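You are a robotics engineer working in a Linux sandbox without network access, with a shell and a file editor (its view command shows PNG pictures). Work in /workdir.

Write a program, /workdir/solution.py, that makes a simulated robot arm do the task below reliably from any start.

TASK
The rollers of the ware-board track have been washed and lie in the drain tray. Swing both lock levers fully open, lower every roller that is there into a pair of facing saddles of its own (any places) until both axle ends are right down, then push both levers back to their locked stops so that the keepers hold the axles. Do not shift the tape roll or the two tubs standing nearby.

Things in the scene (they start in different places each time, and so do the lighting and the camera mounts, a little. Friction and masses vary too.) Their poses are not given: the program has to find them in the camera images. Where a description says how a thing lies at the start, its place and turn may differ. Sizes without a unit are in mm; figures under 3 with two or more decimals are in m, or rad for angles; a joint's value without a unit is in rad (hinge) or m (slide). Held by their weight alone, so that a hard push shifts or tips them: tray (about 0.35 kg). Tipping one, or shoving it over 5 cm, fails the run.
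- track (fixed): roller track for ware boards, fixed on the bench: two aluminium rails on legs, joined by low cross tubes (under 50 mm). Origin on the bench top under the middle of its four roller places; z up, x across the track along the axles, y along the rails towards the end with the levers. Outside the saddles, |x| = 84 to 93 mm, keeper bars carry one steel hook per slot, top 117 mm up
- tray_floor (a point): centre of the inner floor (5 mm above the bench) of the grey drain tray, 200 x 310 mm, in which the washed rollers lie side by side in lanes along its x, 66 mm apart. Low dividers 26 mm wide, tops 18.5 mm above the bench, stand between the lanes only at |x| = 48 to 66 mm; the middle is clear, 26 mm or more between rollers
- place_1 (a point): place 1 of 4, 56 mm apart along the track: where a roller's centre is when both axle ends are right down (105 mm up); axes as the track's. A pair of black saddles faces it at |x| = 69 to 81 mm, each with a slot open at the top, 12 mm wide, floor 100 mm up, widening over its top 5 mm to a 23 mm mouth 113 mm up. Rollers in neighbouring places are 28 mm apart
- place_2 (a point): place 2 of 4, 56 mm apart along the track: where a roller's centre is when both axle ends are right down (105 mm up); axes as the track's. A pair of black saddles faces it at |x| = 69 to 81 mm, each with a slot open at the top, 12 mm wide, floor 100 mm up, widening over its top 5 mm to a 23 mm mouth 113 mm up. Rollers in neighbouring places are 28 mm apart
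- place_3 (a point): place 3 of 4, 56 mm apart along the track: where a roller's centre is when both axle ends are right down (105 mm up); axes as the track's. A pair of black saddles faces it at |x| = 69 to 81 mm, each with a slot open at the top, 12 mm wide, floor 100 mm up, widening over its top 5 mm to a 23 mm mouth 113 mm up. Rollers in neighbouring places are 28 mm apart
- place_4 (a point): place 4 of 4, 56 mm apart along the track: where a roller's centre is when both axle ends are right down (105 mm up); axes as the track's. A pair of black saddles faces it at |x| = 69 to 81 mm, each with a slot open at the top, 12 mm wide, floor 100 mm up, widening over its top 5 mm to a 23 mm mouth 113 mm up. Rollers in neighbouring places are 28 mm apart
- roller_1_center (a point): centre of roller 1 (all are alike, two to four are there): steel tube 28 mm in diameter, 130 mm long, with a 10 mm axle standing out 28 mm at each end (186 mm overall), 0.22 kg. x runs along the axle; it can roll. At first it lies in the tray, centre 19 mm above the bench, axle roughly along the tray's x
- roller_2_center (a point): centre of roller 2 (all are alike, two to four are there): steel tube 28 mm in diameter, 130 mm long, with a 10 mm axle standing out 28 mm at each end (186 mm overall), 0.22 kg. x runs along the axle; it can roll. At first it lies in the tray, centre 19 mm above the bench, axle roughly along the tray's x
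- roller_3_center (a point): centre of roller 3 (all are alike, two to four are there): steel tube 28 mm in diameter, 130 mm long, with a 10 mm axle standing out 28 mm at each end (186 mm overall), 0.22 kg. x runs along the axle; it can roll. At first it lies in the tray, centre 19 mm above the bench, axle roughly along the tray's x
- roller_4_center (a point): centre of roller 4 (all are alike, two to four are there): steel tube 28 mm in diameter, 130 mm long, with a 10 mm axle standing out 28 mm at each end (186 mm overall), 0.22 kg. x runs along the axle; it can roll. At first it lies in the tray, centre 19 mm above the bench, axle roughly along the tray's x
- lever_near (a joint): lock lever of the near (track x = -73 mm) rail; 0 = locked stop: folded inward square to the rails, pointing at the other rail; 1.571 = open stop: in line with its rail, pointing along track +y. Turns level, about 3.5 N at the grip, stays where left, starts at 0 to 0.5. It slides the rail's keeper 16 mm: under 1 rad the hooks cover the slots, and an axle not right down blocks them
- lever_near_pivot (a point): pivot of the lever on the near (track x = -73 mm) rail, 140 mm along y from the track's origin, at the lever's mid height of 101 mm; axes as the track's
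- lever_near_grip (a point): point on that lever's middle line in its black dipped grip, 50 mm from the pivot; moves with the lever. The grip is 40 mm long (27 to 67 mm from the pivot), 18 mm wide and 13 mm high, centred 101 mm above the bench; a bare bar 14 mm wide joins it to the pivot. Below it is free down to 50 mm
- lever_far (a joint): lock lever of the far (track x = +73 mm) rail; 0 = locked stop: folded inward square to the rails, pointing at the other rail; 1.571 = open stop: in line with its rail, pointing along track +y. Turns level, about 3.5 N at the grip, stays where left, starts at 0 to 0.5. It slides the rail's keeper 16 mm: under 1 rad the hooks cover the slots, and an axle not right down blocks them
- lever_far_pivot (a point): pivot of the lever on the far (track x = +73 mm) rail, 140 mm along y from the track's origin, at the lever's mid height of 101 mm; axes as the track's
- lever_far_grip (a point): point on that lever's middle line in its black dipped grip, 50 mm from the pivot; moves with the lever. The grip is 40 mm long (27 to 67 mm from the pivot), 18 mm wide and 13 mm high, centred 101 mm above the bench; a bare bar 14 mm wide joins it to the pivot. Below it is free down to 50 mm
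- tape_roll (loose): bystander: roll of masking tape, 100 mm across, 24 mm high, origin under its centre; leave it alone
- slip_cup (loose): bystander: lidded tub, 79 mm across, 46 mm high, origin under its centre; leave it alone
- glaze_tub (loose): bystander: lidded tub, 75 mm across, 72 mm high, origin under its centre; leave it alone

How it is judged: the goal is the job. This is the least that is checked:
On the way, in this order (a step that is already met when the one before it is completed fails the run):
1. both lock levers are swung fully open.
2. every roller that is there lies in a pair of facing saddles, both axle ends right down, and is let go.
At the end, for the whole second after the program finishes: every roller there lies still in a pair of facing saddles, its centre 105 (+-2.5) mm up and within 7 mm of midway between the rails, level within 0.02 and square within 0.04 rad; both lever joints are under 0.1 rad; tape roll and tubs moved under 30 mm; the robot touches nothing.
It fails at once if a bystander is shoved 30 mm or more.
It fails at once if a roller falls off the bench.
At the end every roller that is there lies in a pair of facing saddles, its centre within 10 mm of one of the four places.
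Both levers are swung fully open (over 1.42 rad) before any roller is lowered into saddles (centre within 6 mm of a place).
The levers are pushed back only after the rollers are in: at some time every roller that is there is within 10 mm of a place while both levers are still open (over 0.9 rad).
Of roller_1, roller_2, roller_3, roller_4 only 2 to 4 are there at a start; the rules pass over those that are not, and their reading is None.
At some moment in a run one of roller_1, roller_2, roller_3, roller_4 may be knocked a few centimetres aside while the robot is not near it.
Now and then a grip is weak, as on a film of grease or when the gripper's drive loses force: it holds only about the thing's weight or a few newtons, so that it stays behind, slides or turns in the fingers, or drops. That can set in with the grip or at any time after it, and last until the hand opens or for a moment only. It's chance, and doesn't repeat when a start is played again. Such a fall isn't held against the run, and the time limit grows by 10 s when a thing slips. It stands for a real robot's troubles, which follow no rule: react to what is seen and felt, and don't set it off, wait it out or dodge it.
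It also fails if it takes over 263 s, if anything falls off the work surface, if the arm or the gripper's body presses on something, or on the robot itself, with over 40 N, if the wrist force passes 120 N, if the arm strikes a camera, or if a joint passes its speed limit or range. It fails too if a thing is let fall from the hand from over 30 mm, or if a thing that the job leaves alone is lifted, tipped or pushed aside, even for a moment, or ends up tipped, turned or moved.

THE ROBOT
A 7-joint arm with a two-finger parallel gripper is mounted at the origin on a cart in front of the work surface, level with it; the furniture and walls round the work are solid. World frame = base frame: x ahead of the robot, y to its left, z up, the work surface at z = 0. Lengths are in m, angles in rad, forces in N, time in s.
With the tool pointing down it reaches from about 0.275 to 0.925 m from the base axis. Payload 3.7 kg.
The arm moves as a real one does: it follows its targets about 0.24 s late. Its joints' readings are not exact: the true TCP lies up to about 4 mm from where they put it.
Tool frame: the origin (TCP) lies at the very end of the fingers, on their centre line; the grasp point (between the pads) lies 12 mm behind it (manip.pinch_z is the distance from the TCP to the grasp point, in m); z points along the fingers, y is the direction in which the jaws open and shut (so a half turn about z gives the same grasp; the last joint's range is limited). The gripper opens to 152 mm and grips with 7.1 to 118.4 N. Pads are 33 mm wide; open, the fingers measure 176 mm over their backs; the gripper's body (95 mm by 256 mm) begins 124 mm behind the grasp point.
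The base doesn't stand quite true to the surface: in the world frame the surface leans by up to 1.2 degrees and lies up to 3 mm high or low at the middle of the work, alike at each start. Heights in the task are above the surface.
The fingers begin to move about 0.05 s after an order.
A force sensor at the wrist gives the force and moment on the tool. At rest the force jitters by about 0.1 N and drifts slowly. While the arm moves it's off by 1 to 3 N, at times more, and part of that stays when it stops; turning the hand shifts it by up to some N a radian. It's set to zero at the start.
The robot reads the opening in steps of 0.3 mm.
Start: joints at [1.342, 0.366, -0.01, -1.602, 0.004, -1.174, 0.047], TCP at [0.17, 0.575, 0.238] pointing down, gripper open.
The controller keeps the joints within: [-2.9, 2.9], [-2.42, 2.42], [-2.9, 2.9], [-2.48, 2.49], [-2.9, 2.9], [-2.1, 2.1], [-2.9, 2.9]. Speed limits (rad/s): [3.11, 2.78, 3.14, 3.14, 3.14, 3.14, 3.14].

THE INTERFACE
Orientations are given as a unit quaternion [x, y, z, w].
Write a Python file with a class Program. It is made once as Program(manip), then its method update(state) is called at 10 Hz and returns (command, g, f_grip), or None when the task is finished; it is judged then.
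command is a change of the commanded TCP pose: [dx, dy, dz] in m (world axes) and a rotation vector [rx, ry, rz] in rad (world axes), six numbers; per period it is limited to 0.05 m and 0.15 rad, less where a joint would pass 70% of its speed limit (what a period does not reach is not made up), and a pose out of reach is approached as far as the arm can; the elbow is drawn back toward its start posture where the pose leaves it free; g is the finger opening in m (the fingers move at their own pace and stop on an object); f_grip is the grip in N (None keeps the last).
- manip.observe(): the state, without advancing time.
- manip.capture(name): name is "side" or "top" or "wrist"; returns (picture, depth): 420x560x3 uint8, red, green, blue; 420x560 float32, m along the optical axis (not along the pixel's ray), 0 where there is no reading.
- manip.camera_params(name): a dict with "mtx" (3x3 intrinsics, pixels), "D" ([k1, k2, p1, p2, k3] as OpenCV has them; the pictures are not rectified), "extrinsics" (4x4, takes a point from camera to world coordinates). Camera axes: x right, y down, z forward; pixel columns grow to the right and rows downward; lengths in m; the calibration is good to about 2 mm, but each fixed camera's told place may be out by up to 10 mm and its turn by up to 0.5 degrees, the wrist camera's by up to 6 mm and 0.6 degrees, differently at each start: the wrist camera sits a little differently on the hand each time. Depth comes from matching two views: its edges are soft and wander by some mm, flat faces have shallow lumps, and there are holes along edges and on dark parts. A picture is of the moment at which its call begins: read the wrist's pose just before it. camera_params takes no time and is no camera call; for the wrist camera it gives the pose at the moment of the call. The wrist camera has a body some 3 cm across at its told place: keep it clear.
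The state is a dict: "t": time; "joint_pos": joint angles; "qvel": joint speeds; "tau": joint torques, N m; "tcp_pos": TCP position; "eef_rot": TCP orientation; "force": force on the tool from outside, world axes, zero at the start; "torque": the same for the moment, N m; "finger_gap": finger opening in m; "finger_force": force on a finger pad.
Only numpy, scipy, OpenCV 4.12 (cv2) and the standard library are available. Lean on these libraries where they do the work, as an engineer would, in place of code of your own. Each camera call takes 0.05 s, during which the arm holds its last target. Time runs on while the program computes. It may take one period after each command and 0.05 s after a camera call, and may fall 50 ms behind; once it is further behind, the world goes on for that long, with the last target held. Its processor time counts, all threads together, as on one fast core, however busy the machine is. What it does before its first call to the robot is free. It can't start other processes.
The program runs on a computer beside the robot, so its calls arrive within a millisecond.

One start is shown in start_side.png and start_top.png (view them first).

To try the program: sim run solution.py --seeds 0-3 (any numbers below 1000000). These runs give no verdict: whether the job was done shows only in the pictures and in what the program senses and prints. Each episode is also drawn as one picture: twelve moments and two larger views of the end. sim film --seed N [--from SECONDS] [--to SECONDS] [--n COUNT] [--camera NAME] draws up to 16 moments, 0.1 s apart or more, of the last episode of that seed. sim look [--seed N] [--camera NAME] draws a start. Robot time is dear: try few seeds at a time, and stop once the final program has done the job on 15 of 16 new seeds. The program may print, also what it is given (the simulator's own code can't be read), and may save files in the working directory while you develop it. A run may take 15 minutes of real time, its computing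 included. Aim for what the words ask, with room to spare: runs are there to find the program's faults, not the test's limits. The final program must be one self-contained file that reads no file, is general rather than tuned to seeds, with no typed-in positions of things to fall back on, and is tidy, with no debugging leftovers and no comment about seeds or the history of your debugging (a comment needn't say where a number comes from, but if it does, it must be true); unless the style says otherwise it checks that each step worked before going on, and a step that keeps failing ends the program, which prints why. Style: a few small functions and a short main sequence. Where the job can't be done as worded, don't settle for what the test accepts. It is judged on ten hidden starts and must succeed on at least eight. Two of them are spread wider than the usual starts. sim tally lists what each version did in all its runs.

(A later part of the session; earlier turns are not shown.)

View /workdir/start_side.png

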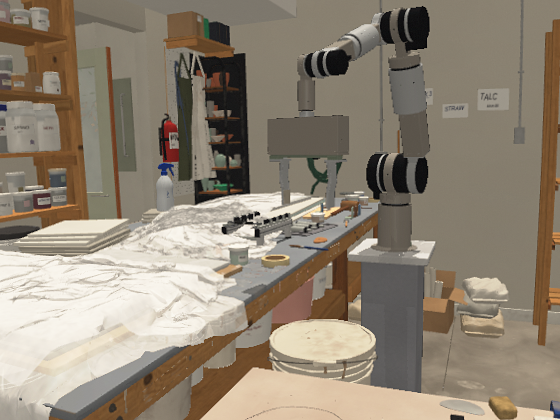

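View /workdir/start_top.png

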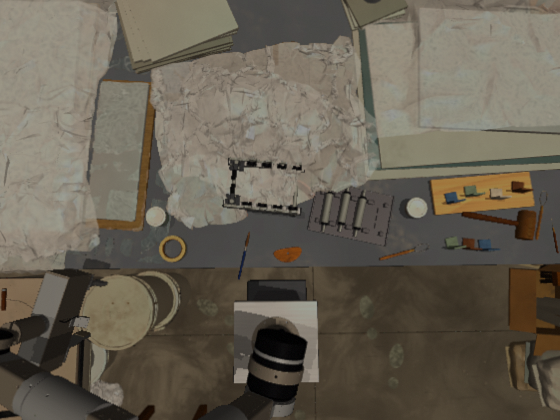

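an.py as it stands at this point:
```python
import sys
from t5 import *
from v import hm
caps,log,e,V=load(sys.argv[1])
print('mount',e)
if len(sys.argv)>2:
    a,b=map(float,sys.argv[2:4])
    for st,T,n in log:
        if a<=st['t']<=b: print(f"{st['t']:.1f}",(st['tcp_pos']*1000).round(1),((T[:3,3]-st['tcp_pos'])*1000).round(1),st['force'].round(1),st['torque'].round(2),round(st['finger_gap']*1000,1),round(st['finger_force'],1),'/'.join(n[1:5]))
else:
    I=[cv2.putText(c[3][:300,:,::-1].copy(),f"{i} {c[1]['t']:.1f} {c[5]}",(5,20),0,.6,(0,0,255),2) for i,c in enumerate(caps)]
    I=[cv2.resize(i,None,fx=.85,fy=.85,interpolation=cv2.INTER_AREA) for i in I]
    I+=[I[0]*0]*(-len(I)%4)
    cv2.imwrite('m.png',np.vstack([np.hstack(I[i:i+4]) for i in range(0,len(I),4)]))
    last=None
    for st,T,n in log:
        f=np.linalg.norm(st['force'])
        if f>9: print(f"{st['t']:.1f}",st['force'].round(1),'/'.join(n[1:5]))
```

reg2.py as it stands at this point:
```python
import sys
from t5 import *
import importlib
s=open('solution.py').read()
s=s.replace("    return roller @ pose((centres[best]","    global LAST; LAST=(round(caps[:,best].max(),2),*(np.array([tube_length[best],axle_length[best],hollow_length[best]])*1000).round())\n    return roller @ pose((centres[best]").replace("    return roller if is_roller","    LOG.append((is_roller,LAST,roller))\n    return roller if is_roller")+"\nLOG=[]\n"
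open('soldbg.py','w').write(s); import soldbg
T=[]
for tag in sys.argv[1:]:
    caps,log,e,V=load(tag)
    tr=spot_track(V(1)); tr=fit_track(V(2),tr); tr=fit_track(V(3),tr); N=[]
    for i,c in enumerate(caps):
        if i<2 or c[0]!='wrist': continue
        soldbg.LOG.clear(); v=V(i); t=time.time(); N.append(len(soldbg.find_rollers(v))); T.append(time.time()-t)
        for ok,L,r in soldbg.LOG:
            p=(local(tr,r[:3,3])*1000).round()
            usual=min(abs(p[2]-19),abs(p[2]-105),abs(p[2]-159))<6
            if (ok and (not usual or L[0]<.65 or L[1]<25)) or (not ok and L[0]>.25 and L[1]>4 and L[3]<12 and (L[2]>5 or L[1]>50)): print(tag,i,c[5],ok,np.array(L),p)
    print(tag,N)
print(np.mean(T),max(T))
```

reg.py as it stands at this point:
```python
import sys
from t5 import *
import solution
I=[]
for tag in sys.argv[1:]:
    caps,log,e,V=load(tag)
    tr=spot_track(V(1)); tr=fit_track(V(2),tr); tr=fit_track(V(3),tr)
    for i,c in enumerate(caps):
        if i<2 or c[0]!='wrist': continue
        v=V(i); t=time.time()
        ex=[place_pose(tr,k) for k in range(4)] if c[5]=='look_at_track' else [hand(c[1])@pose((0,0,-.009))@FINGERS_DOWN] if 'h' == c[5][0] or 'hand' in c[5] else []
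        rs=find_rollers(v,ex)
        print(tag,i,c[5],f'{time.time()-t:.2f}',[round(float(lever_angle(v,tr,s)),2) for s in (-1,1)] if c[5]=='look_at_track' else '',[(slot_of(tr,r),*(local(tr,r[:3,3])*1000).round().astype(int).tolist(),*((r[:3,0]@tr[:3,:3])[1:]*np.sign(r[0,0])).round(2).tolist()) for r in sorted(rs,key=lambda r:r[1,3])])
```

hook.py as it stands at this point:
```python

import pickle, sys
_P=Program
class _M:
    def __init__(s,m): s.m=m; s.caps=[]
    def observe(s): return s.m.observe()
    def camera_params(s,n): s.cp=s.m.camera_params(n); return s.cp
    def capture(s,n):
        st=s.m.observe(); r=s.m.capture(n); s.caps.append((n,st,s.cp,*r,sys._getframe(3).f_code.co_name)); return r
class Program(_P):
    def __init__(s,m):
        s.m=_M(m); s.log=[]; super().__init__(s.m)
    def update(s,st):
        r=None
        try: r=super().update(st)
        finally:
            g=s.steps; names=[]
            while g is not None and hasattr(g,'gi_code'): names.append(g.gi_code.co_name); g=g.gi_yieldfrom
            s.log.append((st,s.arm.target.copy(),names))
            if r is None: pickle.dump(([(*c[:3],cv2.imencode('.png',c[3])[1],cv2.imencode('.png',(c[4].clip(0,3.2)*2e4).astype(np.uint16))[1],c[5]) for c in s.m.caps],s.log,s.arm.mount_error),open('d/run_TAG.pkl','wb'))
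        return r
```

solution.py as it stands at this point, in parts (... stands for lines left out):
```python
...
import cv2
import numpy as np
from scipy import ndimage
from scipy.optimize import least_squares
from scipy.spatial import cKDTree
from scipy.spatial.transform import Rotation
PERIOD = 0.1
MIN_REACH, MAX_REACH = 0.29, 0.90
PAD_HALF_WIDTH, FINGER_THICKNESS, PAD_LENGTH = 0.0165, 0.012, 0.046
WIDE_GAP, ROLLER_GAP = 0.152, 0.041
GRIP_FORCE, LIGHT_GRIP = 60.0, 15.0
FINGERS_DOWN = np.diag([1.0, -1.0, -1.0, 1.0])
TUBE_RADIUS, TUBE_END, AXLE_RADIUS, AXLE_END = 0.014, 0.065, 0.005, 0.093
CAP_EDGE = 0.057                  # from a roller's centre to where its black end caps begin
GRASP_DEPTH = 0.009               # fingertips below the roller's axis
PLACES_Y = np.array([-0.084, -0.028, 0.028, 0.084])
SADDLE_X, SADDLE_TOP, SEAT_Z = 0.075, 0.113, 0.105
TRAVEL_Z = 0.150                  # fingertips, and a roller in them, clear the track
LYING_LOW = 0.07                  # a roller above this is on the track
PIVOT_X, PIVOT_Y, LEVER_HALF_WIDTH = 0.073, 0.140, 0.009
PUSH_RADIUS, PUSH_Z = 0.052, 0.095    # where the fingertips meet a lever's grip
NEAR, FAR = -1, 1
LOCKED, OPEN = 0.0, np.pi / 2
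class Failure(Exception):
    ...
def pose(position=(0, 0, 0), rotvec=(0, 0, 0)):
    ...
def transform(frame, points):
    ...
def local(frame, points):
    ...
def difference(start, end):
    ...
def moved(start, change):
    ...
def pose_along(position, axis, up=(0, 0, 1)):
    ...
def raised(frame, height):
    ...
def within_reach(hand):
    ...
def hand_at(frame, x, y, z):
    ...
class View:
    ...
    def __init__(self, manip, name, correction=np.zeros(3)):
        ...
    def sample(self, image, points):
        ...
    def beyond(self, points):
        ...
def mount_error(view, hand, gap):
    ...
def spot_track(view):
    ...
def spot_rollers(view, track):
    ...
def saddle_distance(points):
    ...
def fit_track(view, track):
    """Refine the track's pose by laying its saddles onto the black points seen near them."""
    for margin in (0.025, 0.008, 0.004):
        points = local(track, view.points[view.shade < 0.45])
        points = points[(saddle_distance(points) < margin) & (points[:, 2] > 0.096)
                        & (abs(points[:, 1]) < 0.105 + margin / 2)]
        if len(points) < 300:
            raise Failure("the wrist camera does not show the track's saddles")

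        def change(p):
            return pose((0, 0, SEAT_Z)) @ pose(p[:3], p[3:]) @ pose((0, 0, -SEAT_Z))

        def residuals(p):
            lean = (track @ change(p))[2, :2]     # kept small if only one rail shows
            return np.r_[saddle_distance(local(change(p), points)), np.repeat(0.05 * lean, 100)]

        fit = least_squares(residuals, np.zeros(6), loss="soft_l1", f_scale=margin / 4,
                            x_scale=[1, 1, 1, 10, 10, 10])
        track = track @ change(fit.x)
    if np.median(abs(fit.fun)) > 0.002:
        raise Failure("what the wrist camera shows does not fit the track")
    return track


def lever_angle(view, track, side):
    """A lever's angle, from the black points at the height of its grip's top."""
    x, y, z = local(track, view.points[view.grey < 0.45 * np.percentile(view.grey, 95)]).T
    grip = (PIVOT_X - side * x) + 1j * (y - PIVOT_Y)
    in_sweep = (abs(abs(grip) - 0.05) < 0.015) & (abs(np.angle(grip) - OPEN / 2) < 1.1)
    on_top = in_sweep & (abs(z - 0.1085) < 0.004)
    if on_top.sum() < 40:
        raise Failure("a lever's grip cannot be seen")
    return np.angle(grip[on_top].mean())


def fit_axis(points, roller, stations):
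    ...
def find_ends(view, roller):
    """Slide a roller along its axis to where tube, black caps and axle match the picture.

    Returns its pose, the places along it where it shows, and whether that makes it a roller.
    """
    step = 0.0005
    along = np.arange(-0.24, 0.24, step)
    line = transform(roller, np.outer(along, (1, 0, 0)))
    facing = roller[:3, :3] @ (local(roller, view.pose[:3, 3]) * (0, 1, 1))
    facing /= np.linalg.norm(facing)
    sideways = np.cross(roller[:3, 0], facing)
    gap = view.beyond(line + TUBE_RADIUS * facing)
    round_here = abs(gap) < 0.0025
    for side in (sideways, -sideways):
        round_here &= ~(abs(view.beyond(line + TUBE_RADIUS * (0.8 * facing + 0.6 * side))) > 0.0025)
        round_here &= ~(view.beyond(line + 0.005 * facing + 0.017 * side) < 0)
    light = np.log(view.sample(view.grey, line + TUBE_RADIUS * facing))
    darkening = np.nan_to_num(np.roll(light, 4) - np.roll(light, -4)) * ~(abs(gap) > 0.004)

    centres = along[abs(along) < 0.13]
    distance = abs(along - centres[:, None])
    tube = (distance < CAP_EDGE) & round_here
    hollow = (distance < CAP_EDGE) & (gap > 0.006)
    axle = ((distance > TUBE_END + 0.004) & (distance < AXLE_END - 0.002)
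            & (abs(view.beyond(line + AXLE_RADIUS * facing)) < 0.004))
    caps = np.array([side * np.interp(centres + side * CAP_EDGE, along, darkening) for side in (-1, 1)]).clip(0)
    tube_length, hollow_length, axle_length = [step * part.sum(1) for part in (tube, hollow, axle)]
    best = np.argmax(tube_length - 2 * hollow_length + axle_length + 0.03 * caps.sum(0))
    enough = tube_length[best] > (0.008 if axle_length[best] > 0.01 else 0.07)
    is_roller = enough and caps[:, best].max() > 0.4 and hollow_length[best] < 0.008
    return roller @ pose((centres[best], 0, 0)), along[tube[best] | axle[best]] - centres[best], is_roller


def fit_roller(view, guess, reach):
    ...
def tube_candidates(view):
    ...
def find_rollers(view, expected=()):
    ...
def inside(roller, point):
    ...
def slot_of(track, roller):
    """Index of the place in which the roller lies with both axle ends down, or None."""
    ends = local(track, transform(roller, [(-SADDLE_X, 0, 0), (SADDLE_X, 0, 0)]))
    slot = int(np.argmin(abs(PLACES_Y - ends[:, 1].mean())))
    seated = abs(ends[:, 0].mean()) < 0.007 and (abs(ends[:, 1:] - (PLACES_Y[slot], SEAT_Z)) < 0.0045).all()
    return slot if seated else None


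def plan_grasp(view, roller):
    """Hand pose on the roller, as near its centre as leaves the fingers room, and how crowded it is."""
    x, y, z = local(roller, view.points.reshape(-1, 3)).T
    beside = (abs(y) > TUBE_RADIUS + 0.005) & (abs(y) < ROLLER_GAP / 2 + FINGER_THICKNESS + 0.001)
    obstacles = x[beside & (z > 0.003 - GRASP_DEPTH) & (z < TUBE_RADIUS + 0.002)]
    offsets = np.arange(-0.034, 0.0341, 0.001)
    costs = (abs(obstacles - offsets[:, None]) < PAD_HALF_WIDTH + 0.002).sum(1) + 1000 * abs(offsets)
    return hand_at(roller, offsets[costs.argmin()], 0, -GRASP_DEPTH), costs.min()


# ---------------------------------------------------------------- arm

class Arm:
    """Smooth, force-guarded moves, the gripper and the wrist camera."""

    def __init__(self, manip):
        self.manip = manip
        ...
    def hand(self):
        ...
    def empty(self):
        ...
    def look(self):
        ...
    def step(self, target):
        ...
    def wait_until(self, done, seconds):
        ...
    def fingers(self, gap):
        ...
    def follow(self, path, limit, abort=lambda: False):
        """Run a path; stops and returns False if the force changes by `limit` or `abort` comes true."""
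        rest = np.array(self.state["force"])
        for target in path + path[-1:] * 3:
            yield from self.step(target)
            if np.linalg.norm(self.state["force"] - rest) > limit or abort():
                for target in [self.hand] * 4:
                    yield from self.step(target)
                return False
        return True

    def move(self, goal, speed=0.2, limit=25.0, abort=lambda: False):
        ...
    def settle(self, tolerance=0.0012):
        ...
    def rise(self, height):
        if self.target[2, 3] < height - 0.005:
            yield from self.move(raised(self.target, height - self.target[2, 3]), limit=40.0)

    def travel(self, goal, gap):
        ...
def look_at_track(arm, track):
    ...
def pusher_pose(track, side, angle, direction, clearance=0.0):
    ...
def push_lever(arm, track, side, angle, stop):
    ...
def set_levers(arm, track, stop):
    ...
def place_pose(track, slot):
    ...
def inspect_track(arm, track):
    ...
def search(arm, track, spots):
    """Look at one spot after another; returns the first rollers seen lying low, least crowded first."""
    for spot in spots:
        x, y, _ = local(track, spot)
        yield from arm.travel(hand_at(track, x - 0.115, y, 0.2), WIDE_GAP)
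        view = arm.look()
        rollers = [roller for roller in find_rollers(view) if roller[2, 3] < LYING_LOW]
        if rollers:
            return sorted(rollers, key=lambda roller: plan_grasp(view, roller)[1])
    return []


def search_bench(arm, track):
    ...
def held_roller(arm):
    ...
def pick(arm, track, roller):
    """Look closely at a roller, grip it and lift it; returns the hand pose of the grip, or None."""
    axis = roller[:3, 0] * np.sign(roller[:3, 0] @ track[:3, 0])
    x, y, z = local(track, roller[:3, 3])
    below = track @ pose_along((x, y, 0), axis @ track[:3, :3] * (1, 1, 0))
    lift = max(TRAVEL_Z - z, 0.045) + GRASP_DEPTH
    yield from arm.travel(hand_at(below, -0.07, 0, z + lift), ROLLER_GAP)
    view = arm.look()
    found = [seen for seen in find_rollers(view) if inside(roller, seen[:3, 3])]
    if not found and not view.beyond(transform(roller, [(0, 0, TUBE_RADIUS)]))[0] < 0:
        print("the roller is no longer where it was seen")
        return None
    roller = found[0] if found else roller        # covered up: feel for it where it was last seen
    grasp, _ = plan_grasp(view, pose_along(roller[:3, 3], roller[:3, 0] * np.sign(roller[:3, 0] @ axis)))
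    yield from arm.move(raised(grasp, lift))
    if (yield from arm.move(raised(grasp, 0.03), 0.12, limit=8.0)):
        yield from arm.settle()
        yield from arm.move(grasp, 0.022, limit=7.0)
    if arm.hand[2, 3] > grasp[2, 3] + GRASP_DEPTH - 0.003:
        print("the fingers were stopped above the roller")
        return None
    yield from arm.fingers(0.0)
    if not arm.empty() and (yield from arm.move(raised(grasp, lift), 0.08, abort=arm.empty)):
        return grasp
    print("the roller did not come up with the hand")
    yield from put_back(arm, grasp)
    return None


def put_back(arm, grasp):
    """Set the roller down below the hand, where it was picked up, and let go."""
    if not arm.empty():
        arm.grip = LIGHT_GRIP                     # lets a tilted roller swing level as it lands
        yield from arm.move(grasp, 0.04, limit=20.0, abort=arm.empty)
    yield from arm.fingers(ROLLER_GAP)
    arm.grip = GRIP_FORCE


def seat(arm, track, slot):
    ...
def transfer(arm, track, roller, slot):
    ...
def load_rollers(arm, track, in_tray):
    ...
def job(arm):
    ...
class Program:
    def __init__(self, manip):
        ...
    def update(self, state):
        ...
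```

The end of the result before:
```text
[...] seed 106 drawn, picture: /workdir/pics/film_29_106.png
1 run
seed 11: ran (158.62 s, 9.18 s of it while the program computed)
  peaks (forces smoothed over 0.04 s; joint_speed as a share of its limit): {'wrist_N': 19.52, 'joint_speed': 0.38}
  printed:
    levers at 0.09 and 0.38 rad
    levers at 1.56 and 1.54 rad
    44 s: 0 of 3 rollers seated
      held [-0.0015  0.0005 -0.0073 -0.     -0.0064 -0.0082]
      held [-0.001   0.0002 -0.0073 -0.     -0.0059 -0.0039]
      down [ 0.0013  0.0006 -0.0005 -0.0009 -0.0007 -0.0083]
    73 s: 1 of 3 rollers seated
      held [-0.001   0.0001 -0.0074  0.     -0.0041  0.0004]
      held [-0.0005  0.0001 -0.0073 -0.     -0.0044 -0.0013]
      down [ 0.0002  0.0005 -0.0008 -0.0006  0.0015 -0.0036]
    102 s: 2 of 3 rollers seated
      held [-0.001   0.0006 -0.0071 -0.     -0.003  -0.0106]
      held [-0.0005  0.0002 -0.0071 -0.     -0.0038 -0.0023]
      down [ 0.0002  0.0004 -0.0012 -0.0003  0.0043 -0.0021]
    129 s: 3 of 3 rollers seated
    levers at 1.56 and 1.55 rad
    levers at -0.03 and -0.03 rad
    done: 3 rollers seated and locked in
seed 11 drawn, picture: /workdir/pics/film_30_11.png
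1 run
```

```bash
cd /workdir; sim film --seed 190 --from 66 --to 72.6 --n 12 --camera wrist; sim film --seed 190 --from 66 --to 72.6 --n 8 --camera side; python3 an.py 106
```

View /workdir/m.png

View /workdir/pics/film_32_190.png

```text
picture: /workdir/pics/part_0_190.png
picture: /workdir/pics/part_1_190.png
mount [ 0.0004  0.0005 -0.0015]
22.6 [ 7.8 -6.9 -2.9] set_levers/push_lever/follow/step
22.6 [10.2 -8.7 -4.2] set_levers/push_lever/follow/step
22.8 [12.1 -9.8 -5.7] set_levers/push_lever/follow/step
22.9 [ 9.2 -5.8 -6.9] set_levers/push_lever/follow/step
22.9 [ 7.7 -4.  -6.7] set_levers/push_lever/follow/step
23.1 [ 7.  -2.9 -6.3] set_levers/push_lever/move/follow
23.1 [ 6.6 -2.1 -6.2] set_levers/push_lever/move/follow
31.6 [-7.8  0.1  4.8] set_levers/push_lever/follow/step
31.6 [-9.9 -0.8  6.7] set_levers/push_lever/follow/step
31.8 [-11.1  -1.8   8.7] set_levers/push_lever/follow/step
31.9 [-9.  -3.1  8. ] set_levers/push_lever/follow/step
31.9 [-8.6 -2.2  7.5] set_levers/push_lever/follow/step
32.0 [-8.  -3.2  7.4] set_levers/push_lever/move/follow
32.1 [-7.7 -3.5  7.3] set_levers/push_lever/move/follow
32.2 [-7.8 -3.5  7.4] set_levers/push_lever/move/follow
32.4 [-7.9 -3.4  7.3] set_levers/push_lever/move/follow
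```

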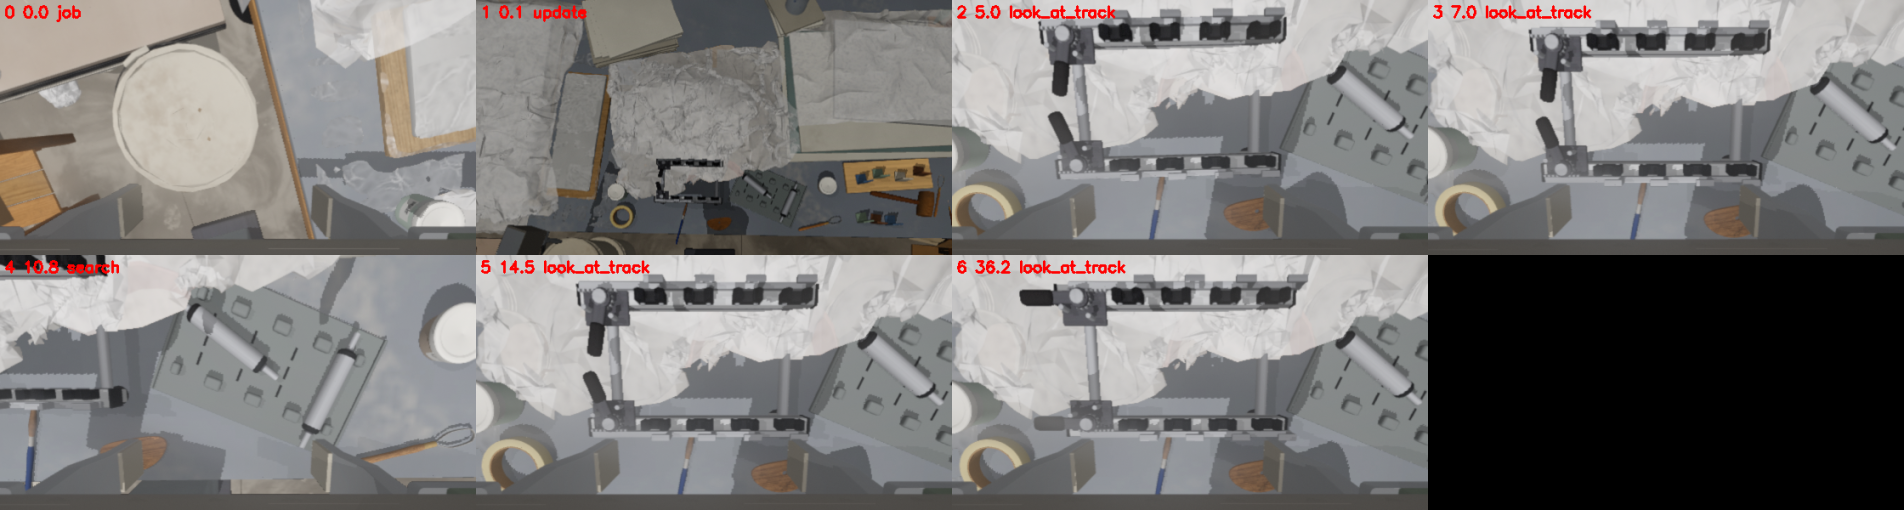

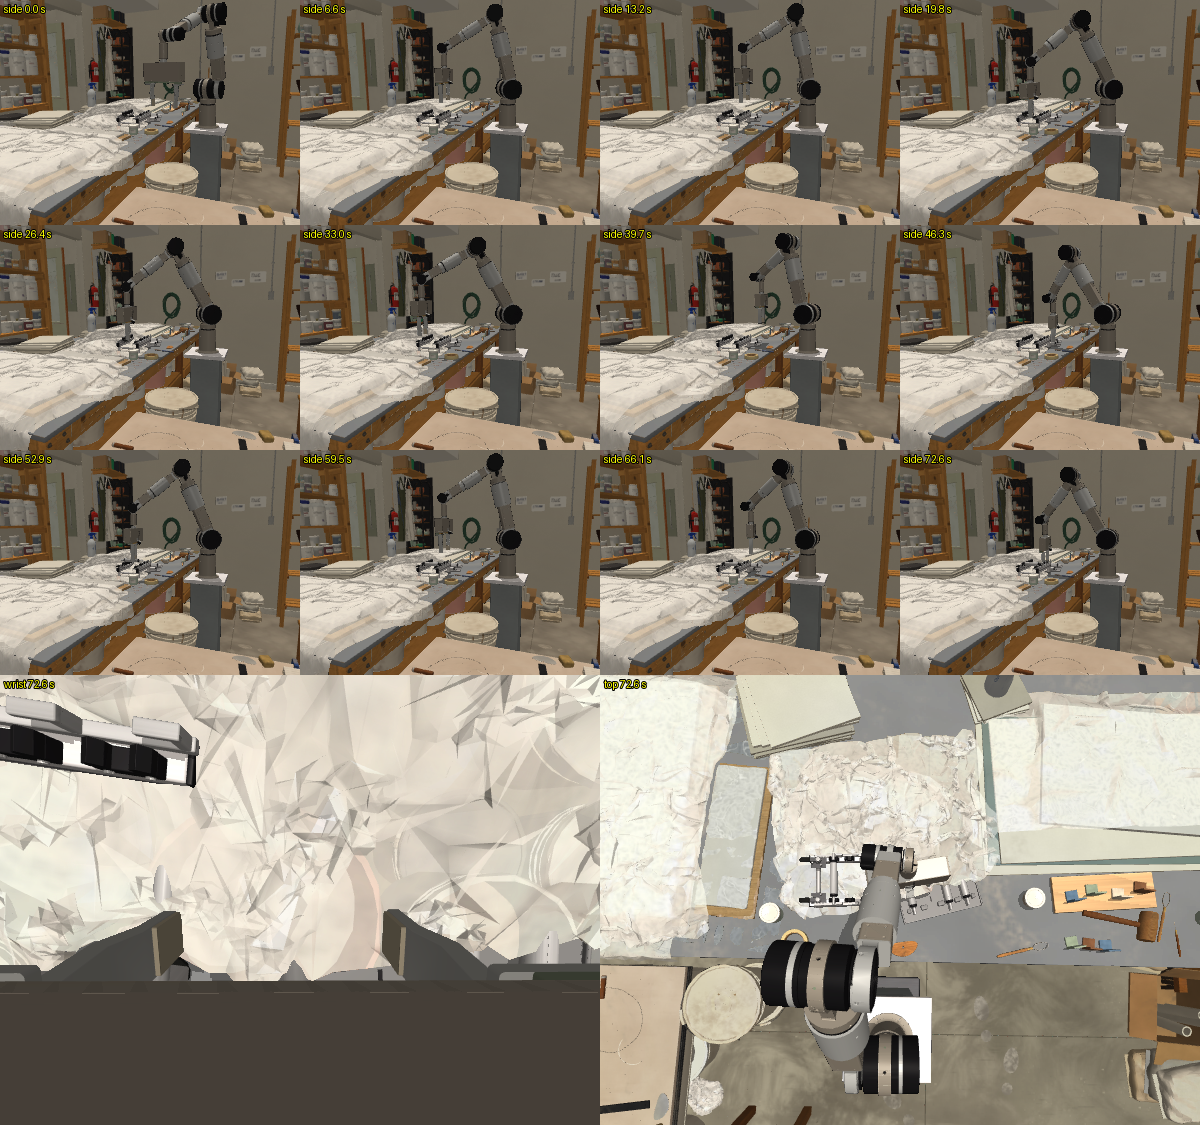

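View /workdir/pics/part_0_190.png

View /workdir/pics/part_1_190.png

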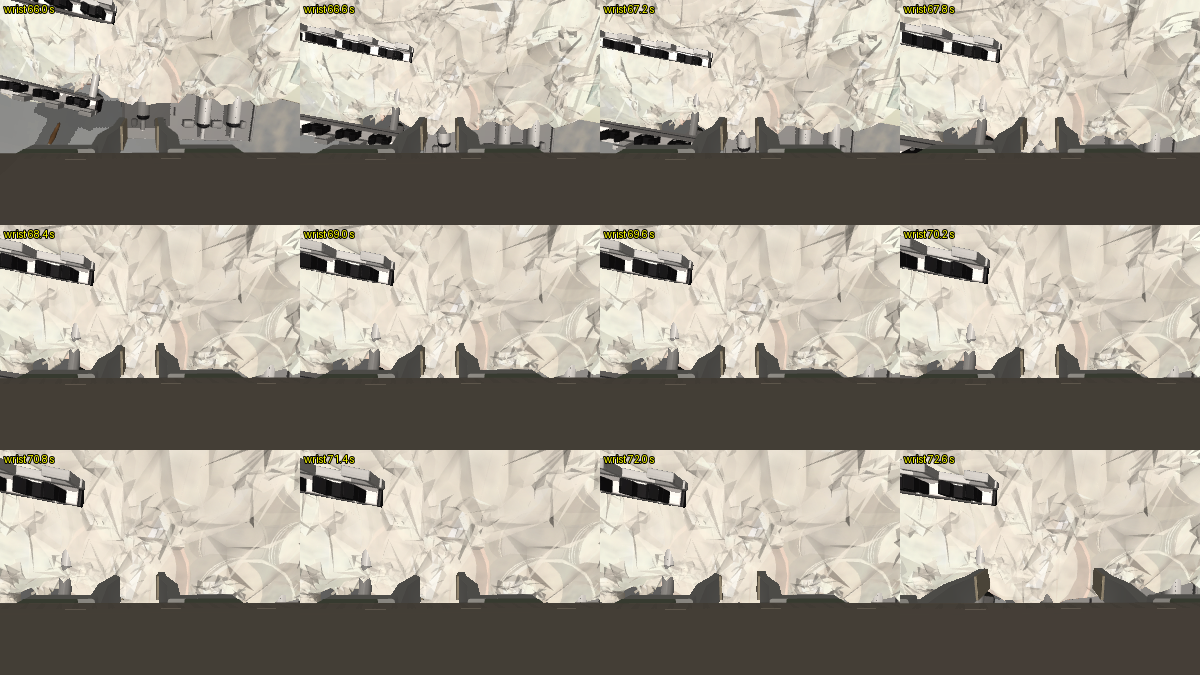

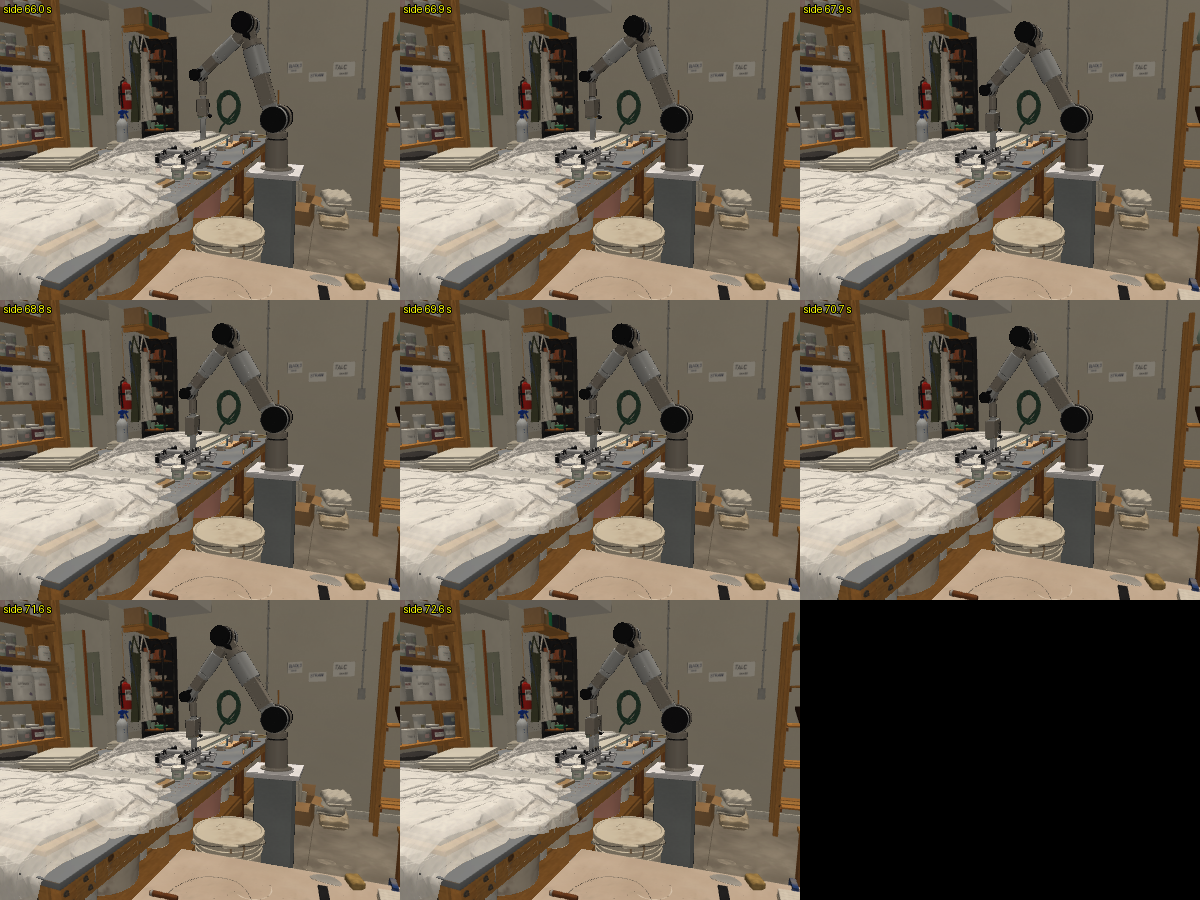

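```bash
cd /workdir; python3 - <<'E'
s=open('solution.py').read()
def rep(a,b):
    global s
    assert a in s,a
    s=s.replace(a,b)
rep('''from the black points at the height''','''from the darker points at the height''')
rep("view.grey < 0.45 * np.percentile","view.grey < 0.7 * np.percentile")
rep("view.points[view.shade < 0.45]","view.points[view.shade < 0.55]")
rep("""    gap = view.beyond(line + TUBE_RADIUS * facing)
    round_here = abs(gap) < 0.0025
    for side in (sideways, -sideways):
        round_here &= ~(abs(view.beyond(line + TUBE_RADIUS * (0.8 * facing + 0.6 * side))) > 0.0025)
        round_here &= ~(view.beyond(line + 0.005 * facing + 0.017 * side) < 0)
    light = np.log(view.sample(view.grey, line + TUBE_RADIUS * facing))
""","""    skin = [line + TUBE_RADIUS * (np.cos(a) * facing + np.sin(a) * sideways) for a in (0, -0.65, 0.65)]
    gap = view.beyond(skin[0])
    round_here = abs(gap) < 0.0025
    for flank, side in zip(skin[1:], (-sideways, sideways)):
        round_here &= ~(abs(view.beyond(flank)) > 0.0025) & ~(view.beyond(line + 0.005 * facing + 0.017 * side) < 0)
    light = np.log(view.sample(view.grey, np.array(skin))).mean(0)
""")
a=s.index("def plan_grasp"); b=s.index("# ---------------------------------------------------------------- arm")
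s=s[:a]+'''def plan_grasps(view, roller):
    """Up to three well-spaced (crowding, hand pose) along a roller: roomy and central first."""
    x, y, z = local(roller, view.points.reshape(-1, 3)).T
    beside = (abs(y) > TUBE_RADIUS + 0.005) & (abs(y) < ROLLER_GAP / 2 + FINGER_THICKNESS + 0.001)
    obstacles = x[beside & (z > 0.003 - GRASP_DEPTH) & (z < 0.1)]
    offsets = np.arange(-0.03, 0.0301, 0.001)
    costs = (abs(obstacles - offsets[:, None]) < PAD_HALF_WIDTH + 0.002).sum(1) + 1000 * abs(offsets)
    chosen = []
    for i in np.argsort(costs):
        if all(abs(offsets[i] - offsets[j]) > 0.02 for j in chosen):
            chosen.append(i)
    return [(costs[i], hand_at(roller, offsets[i], 0, -GRASP_DEPTH)) for i in chosen]


'''+s[b:]
rep("plan_grasp(view, roller)[1]","plan_grasps(view, roller)[0][0]")
rep('''returns False if the force changes by `limit` or''','''returns False if the force grows by `limit` or''')
rep('''            if np.linalg.norm(self.state["force"] - rest) > limit or abort():''','''            force = np.array(self.state["force"])
            if (np.linalg.norm(force - rest) > limit and force @ force > rest @ rest) or abort():''')
rep('''        if self.target[2, 3] < height - 0.005:
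            yield from self.move(raised(self.target, height - self.target[2, 3]), limit=40.0)
''','''        climb = height - self.target[2, 3]
        if climb > 0.005 and not (yield from self.move(raised(self.target, climb), limit=40.0)):
            raise Failure("the hand is caught and cannot rise")
''')
a=s.index("    grasp, _ = plan_grasp("); b=s.index("def put_back")
s=s[:a]+'''    roller = pose_along(roller[:3, 3], roller[:3, 0] * np.sign(roller[:3, 0] @ axis))
    for _, grasp in plan_grasps(view, roller):
        if (yield from straddle(arm, grasp)):
            yield from arm.fingers(0.0)
            if not arm.empty() and (yield from arm.move(raised(grasp, lift), 0.08, abort=arm.empty)):
                return grasp
            print("the roller did not come up with the hand")
            yield from put_back(arm, grasp)
            return None
        print("the fingers were stopped above the roller")
        yield from arm.rise(max(grasp[2, 3] + 0.035, arm.target[2, 3] + 0.01))
    return None


def straddle(arm, grasp):
    """Lower the open fingers to a grasp pose; returns whether they got deep enough to grip."""
    if not (yield from arm.move(raised(grasp, arm.target[2, 3] - grasp[2, 3]), limit=8.0)):
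        return False
    if (yield from arm.move(raised(grasp, 0.03), 0.12, limit=8.0)):
        yield from arm.settle()
        yield from arm.move(grasp, 0.017, limit=7.0)
    return arm.hand[2, 3] < grasp[2, 3] + GRASP_DEPTH - 0.004


'''+s[b:]
open('solution.py','w').write(s)
h=open('hook.py').read()
h=h.replace("s.caps.append((n,st,s.cp,*r,sys._getframe(3).f_code.co_name))","s.caps.append((n,st,s.cp,cv2.imencode('.png',r[0])[1],cv2.imencode('.png',(r[1].clip(0,3.2)*2e4).astype(np.uint16))[1],sys._getframe(3).f_code.co_name))")
a=h.index("            if r is None: pickle"); b=h.index("        return r\n",a)
h=h[:a]+"            if r is None or np.linalg.norm(st['force'])>45: pickle.dump((s.m.caps,s.log,s.arm.mount_error),open('d/run_TAG.pkl','wb'))\n"+h[b:]
open('hook.py','w').write(h)
E
cp d/run_190.pkl d/run_190a.pkl; python3 reg2.py 190a 106 23 11 151 0; python3 reg.py 106 11 | cut -c1-150
```

```text
190a [2, 2, 4, 4, 4]
106 [1, 1, 2, 1, 1]
23 [1, 1, 2, 1, 1, 1, 2, 2, 2, 1, 1, 2, 1, 1, 1, 2, 2, 2, 0, 2, 2, 2]
11 [1, 1, 0, 3, 1, 1, 1, 3, 3, 3, 1, 1, 2, 2, 2, 2, 2, 3, 3, 1, 1, 1, 3, 3, 3, 0, 3, 3, 3]
151 [0, 0, 0, 2, 0, 0, 0, 2, 2, 2, 1, 1, 1, 1, 1, 1, 2, 2, 2, 0, 2, 2, 2, 2, 2, 2, 2, 2, 0, 2, 2, 2, 2]
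0 9 roller_in_hand False [ 1.55 62.    0.    0.  ] [  -5. -277.   21.]
0 9 roller_in_hand False [ 1.56 61.    0.    0.  ] [  -5. -277.   21.]
0 [2, 2, 2, 2, 3, 3, 3, 2, 1, 1, 2, 2, 2, 1, 2, 2, 3, 1, 1, 1, 3, 3, 3, 0, 3, 3]
0.3783809463183085 0.6679067611694336
106 2 look_at_track 0.55 [0.31, 0.18] [(None, 1, -261, 19, 0.79, 0.0)]
106 3 look_at_track 0.54 [0.31, 0.18] [(None, 1, -261, 19, 0.8, -0.0)]
106 4 search 0.21  [(None, -77, -417, 21, -0.4, -0.0), (None, 1, -265, 20, 0.8, -0.01)]
106 5 look_at_track 0.59 [0.31, 0.18] [(None, 1, -261, 19, 0.8, -0.0)]
106 6 look_at_track 0.61 [1.56, 1.53] [(None, 1, -261, 19, 0.79, 0.0)]
11 2 look_at_track 0.66 [0.09, 0.38] [(None, -13, -278, 19, -0.24, -0.0)]
11 3 look_at_track 0.65 [0.08, 0.38] [(None, -13, -277, 19, -0.24, -0.0)]
11 4 search 0.10  []
11 5 search 0.42  [(None, -39, -411, 16, -0.23, -0.0), (None, -31, -348, 16, -0.22, -0.0), (None, -15, -282, 16, -0.24, -0.0)]
11 6 look_at_track 0.54 [0.09, 0.38] [(None, -14, -277, 19, -0.23, 0.0)]
11 7 look_at_track 0.62 [1.56, 1.54] [(None, 13, -276, 19, -0.25, 0.0)]
11 8 look_at_track 0.43 [1.55, 1.54] [(None, 13, -276, 19, -0.25, 0.0)]
11 9 search 0.39  [(None, -39, -411, 16, -0.23, -0.0), (None, -30, -348, 16, -0.22, 0.0), (None, 12, -281, 15, -0.25, -0.0)]
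11 10 pick 0.40  [(None, -39, -410, 16, -0.23, -0.0), (None, -30, -346, 16, -0.23, -0.0), (None, 12, -280, 15, -0.25, -0.0)]
11 11 held_roller 0.41  [(None, -38, -410, 15, -0.24, -0.0), (None, -32, -345, 157, -0.22, -0.01), (None, 12, -280, 15, -0.25, 0.0)]
11 12 held_roller 0.40  [(None, 0, 85, 160, -0.0, 0.0)]
11 13 held_roller 0.19  [(3, 1, 85, 105, -0.01, 0.0)]
11 14 look_at_track 0.56 [1.56, 1.55] [(None, 13, -276, 19, -0.26, 0.0), (3, 1, 83, 105, -0.0, 0.0)]
11 15 search 0.35  [(None, -39, -411, 16, -0.23, -0.0), (None, 12, -281, 16, -0.25, 0.0)]
11 16 pick 0.35  [(None, -39, -410, 15, -0.24, -0.0), (None, 12, -280, 15, -0.24, 0.0)]
11 17 held_roller 0.19  [(None, -41, -409, 156, -0.24, -0.0), (None, 12, -280, 14, -0.25, 0.0)]
11 18 held_roller 0.48  [(None, 1, 29, 160, 0.0, 0.0), (3, 0, 84, 104, -0.0, 0.0)]
11 19 held_roller 0.32  [(None, 11, -276, 16, -0.27, -0.02), (2, -1, 29, 104, -0.0, -0.0), (3, 0, 84, 104, -0.01, -0.0)]
11 20 look_at_track 0.63 [1.55, 1.55] [(None, 13, -276, 19, -0.26, -0.0), (2, 0, 28, 105, -0.01, 0.0), (3, 1, 84, 105, -0.0, 0.0)]
11 21 search 0.33  [(None, 12, -281, 16, -0.25, -0.0)]
11 22 pick 0.33  [(None, 13, -279, 16, -0.26, -0.0)]
11 23 held_roller 0.30  [(None, 11, -278, 157, -0.25, -0.0)]
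11 24 held_roller 0.49  [(None, 1, -27, 160, -0.01, 0.0), (2, 0, 28, 104, -0.0, -0.0), (3, 1, 83, 104, -0.0, 0.0)]
11 25 held_roller 0.54  [(1, 0, -28, 104, -0.0, -0.0), (2, -1, 28, 104, -0.01, -0.0), (3, 0, 84, 104, 0.0, 0.0)]
11 26 look_at_track 0.65 [1.56, 1.54] [(1, 0, -28, 105, -0.01, -0.0), (2, 0, 28, 105, -0.01, 0.0), (3, 1, 84, 105, -0.01, 0.0)]
11 27 search 0.30  []
11 28 look_at_track 0.74 [1.56, 1.55] [(1, 0, -28, 105, -0.0, -0.0), (2, 0, 28, 105, -0.01, 0.0), (3, 1, 83, 105, -0.01, 0.0)]
11 29 look_at_track 0.72 [-0.03, -0.03] [(1, 0, -28, 105, -0.0, -0.0), (2, -1, 28, 105, -0.01, 0.0), (3, 1, 83, 105, -0.01, 0.0)]
11 30 look_at_track 0.61 [-0.03, -0.02] [(1, 0, -28, 105, -0.0, 0.0), (2, 0, 27, 105, -0.01, 0.0), (3, 1, 83, 105, -0.0, 0.0)]
```

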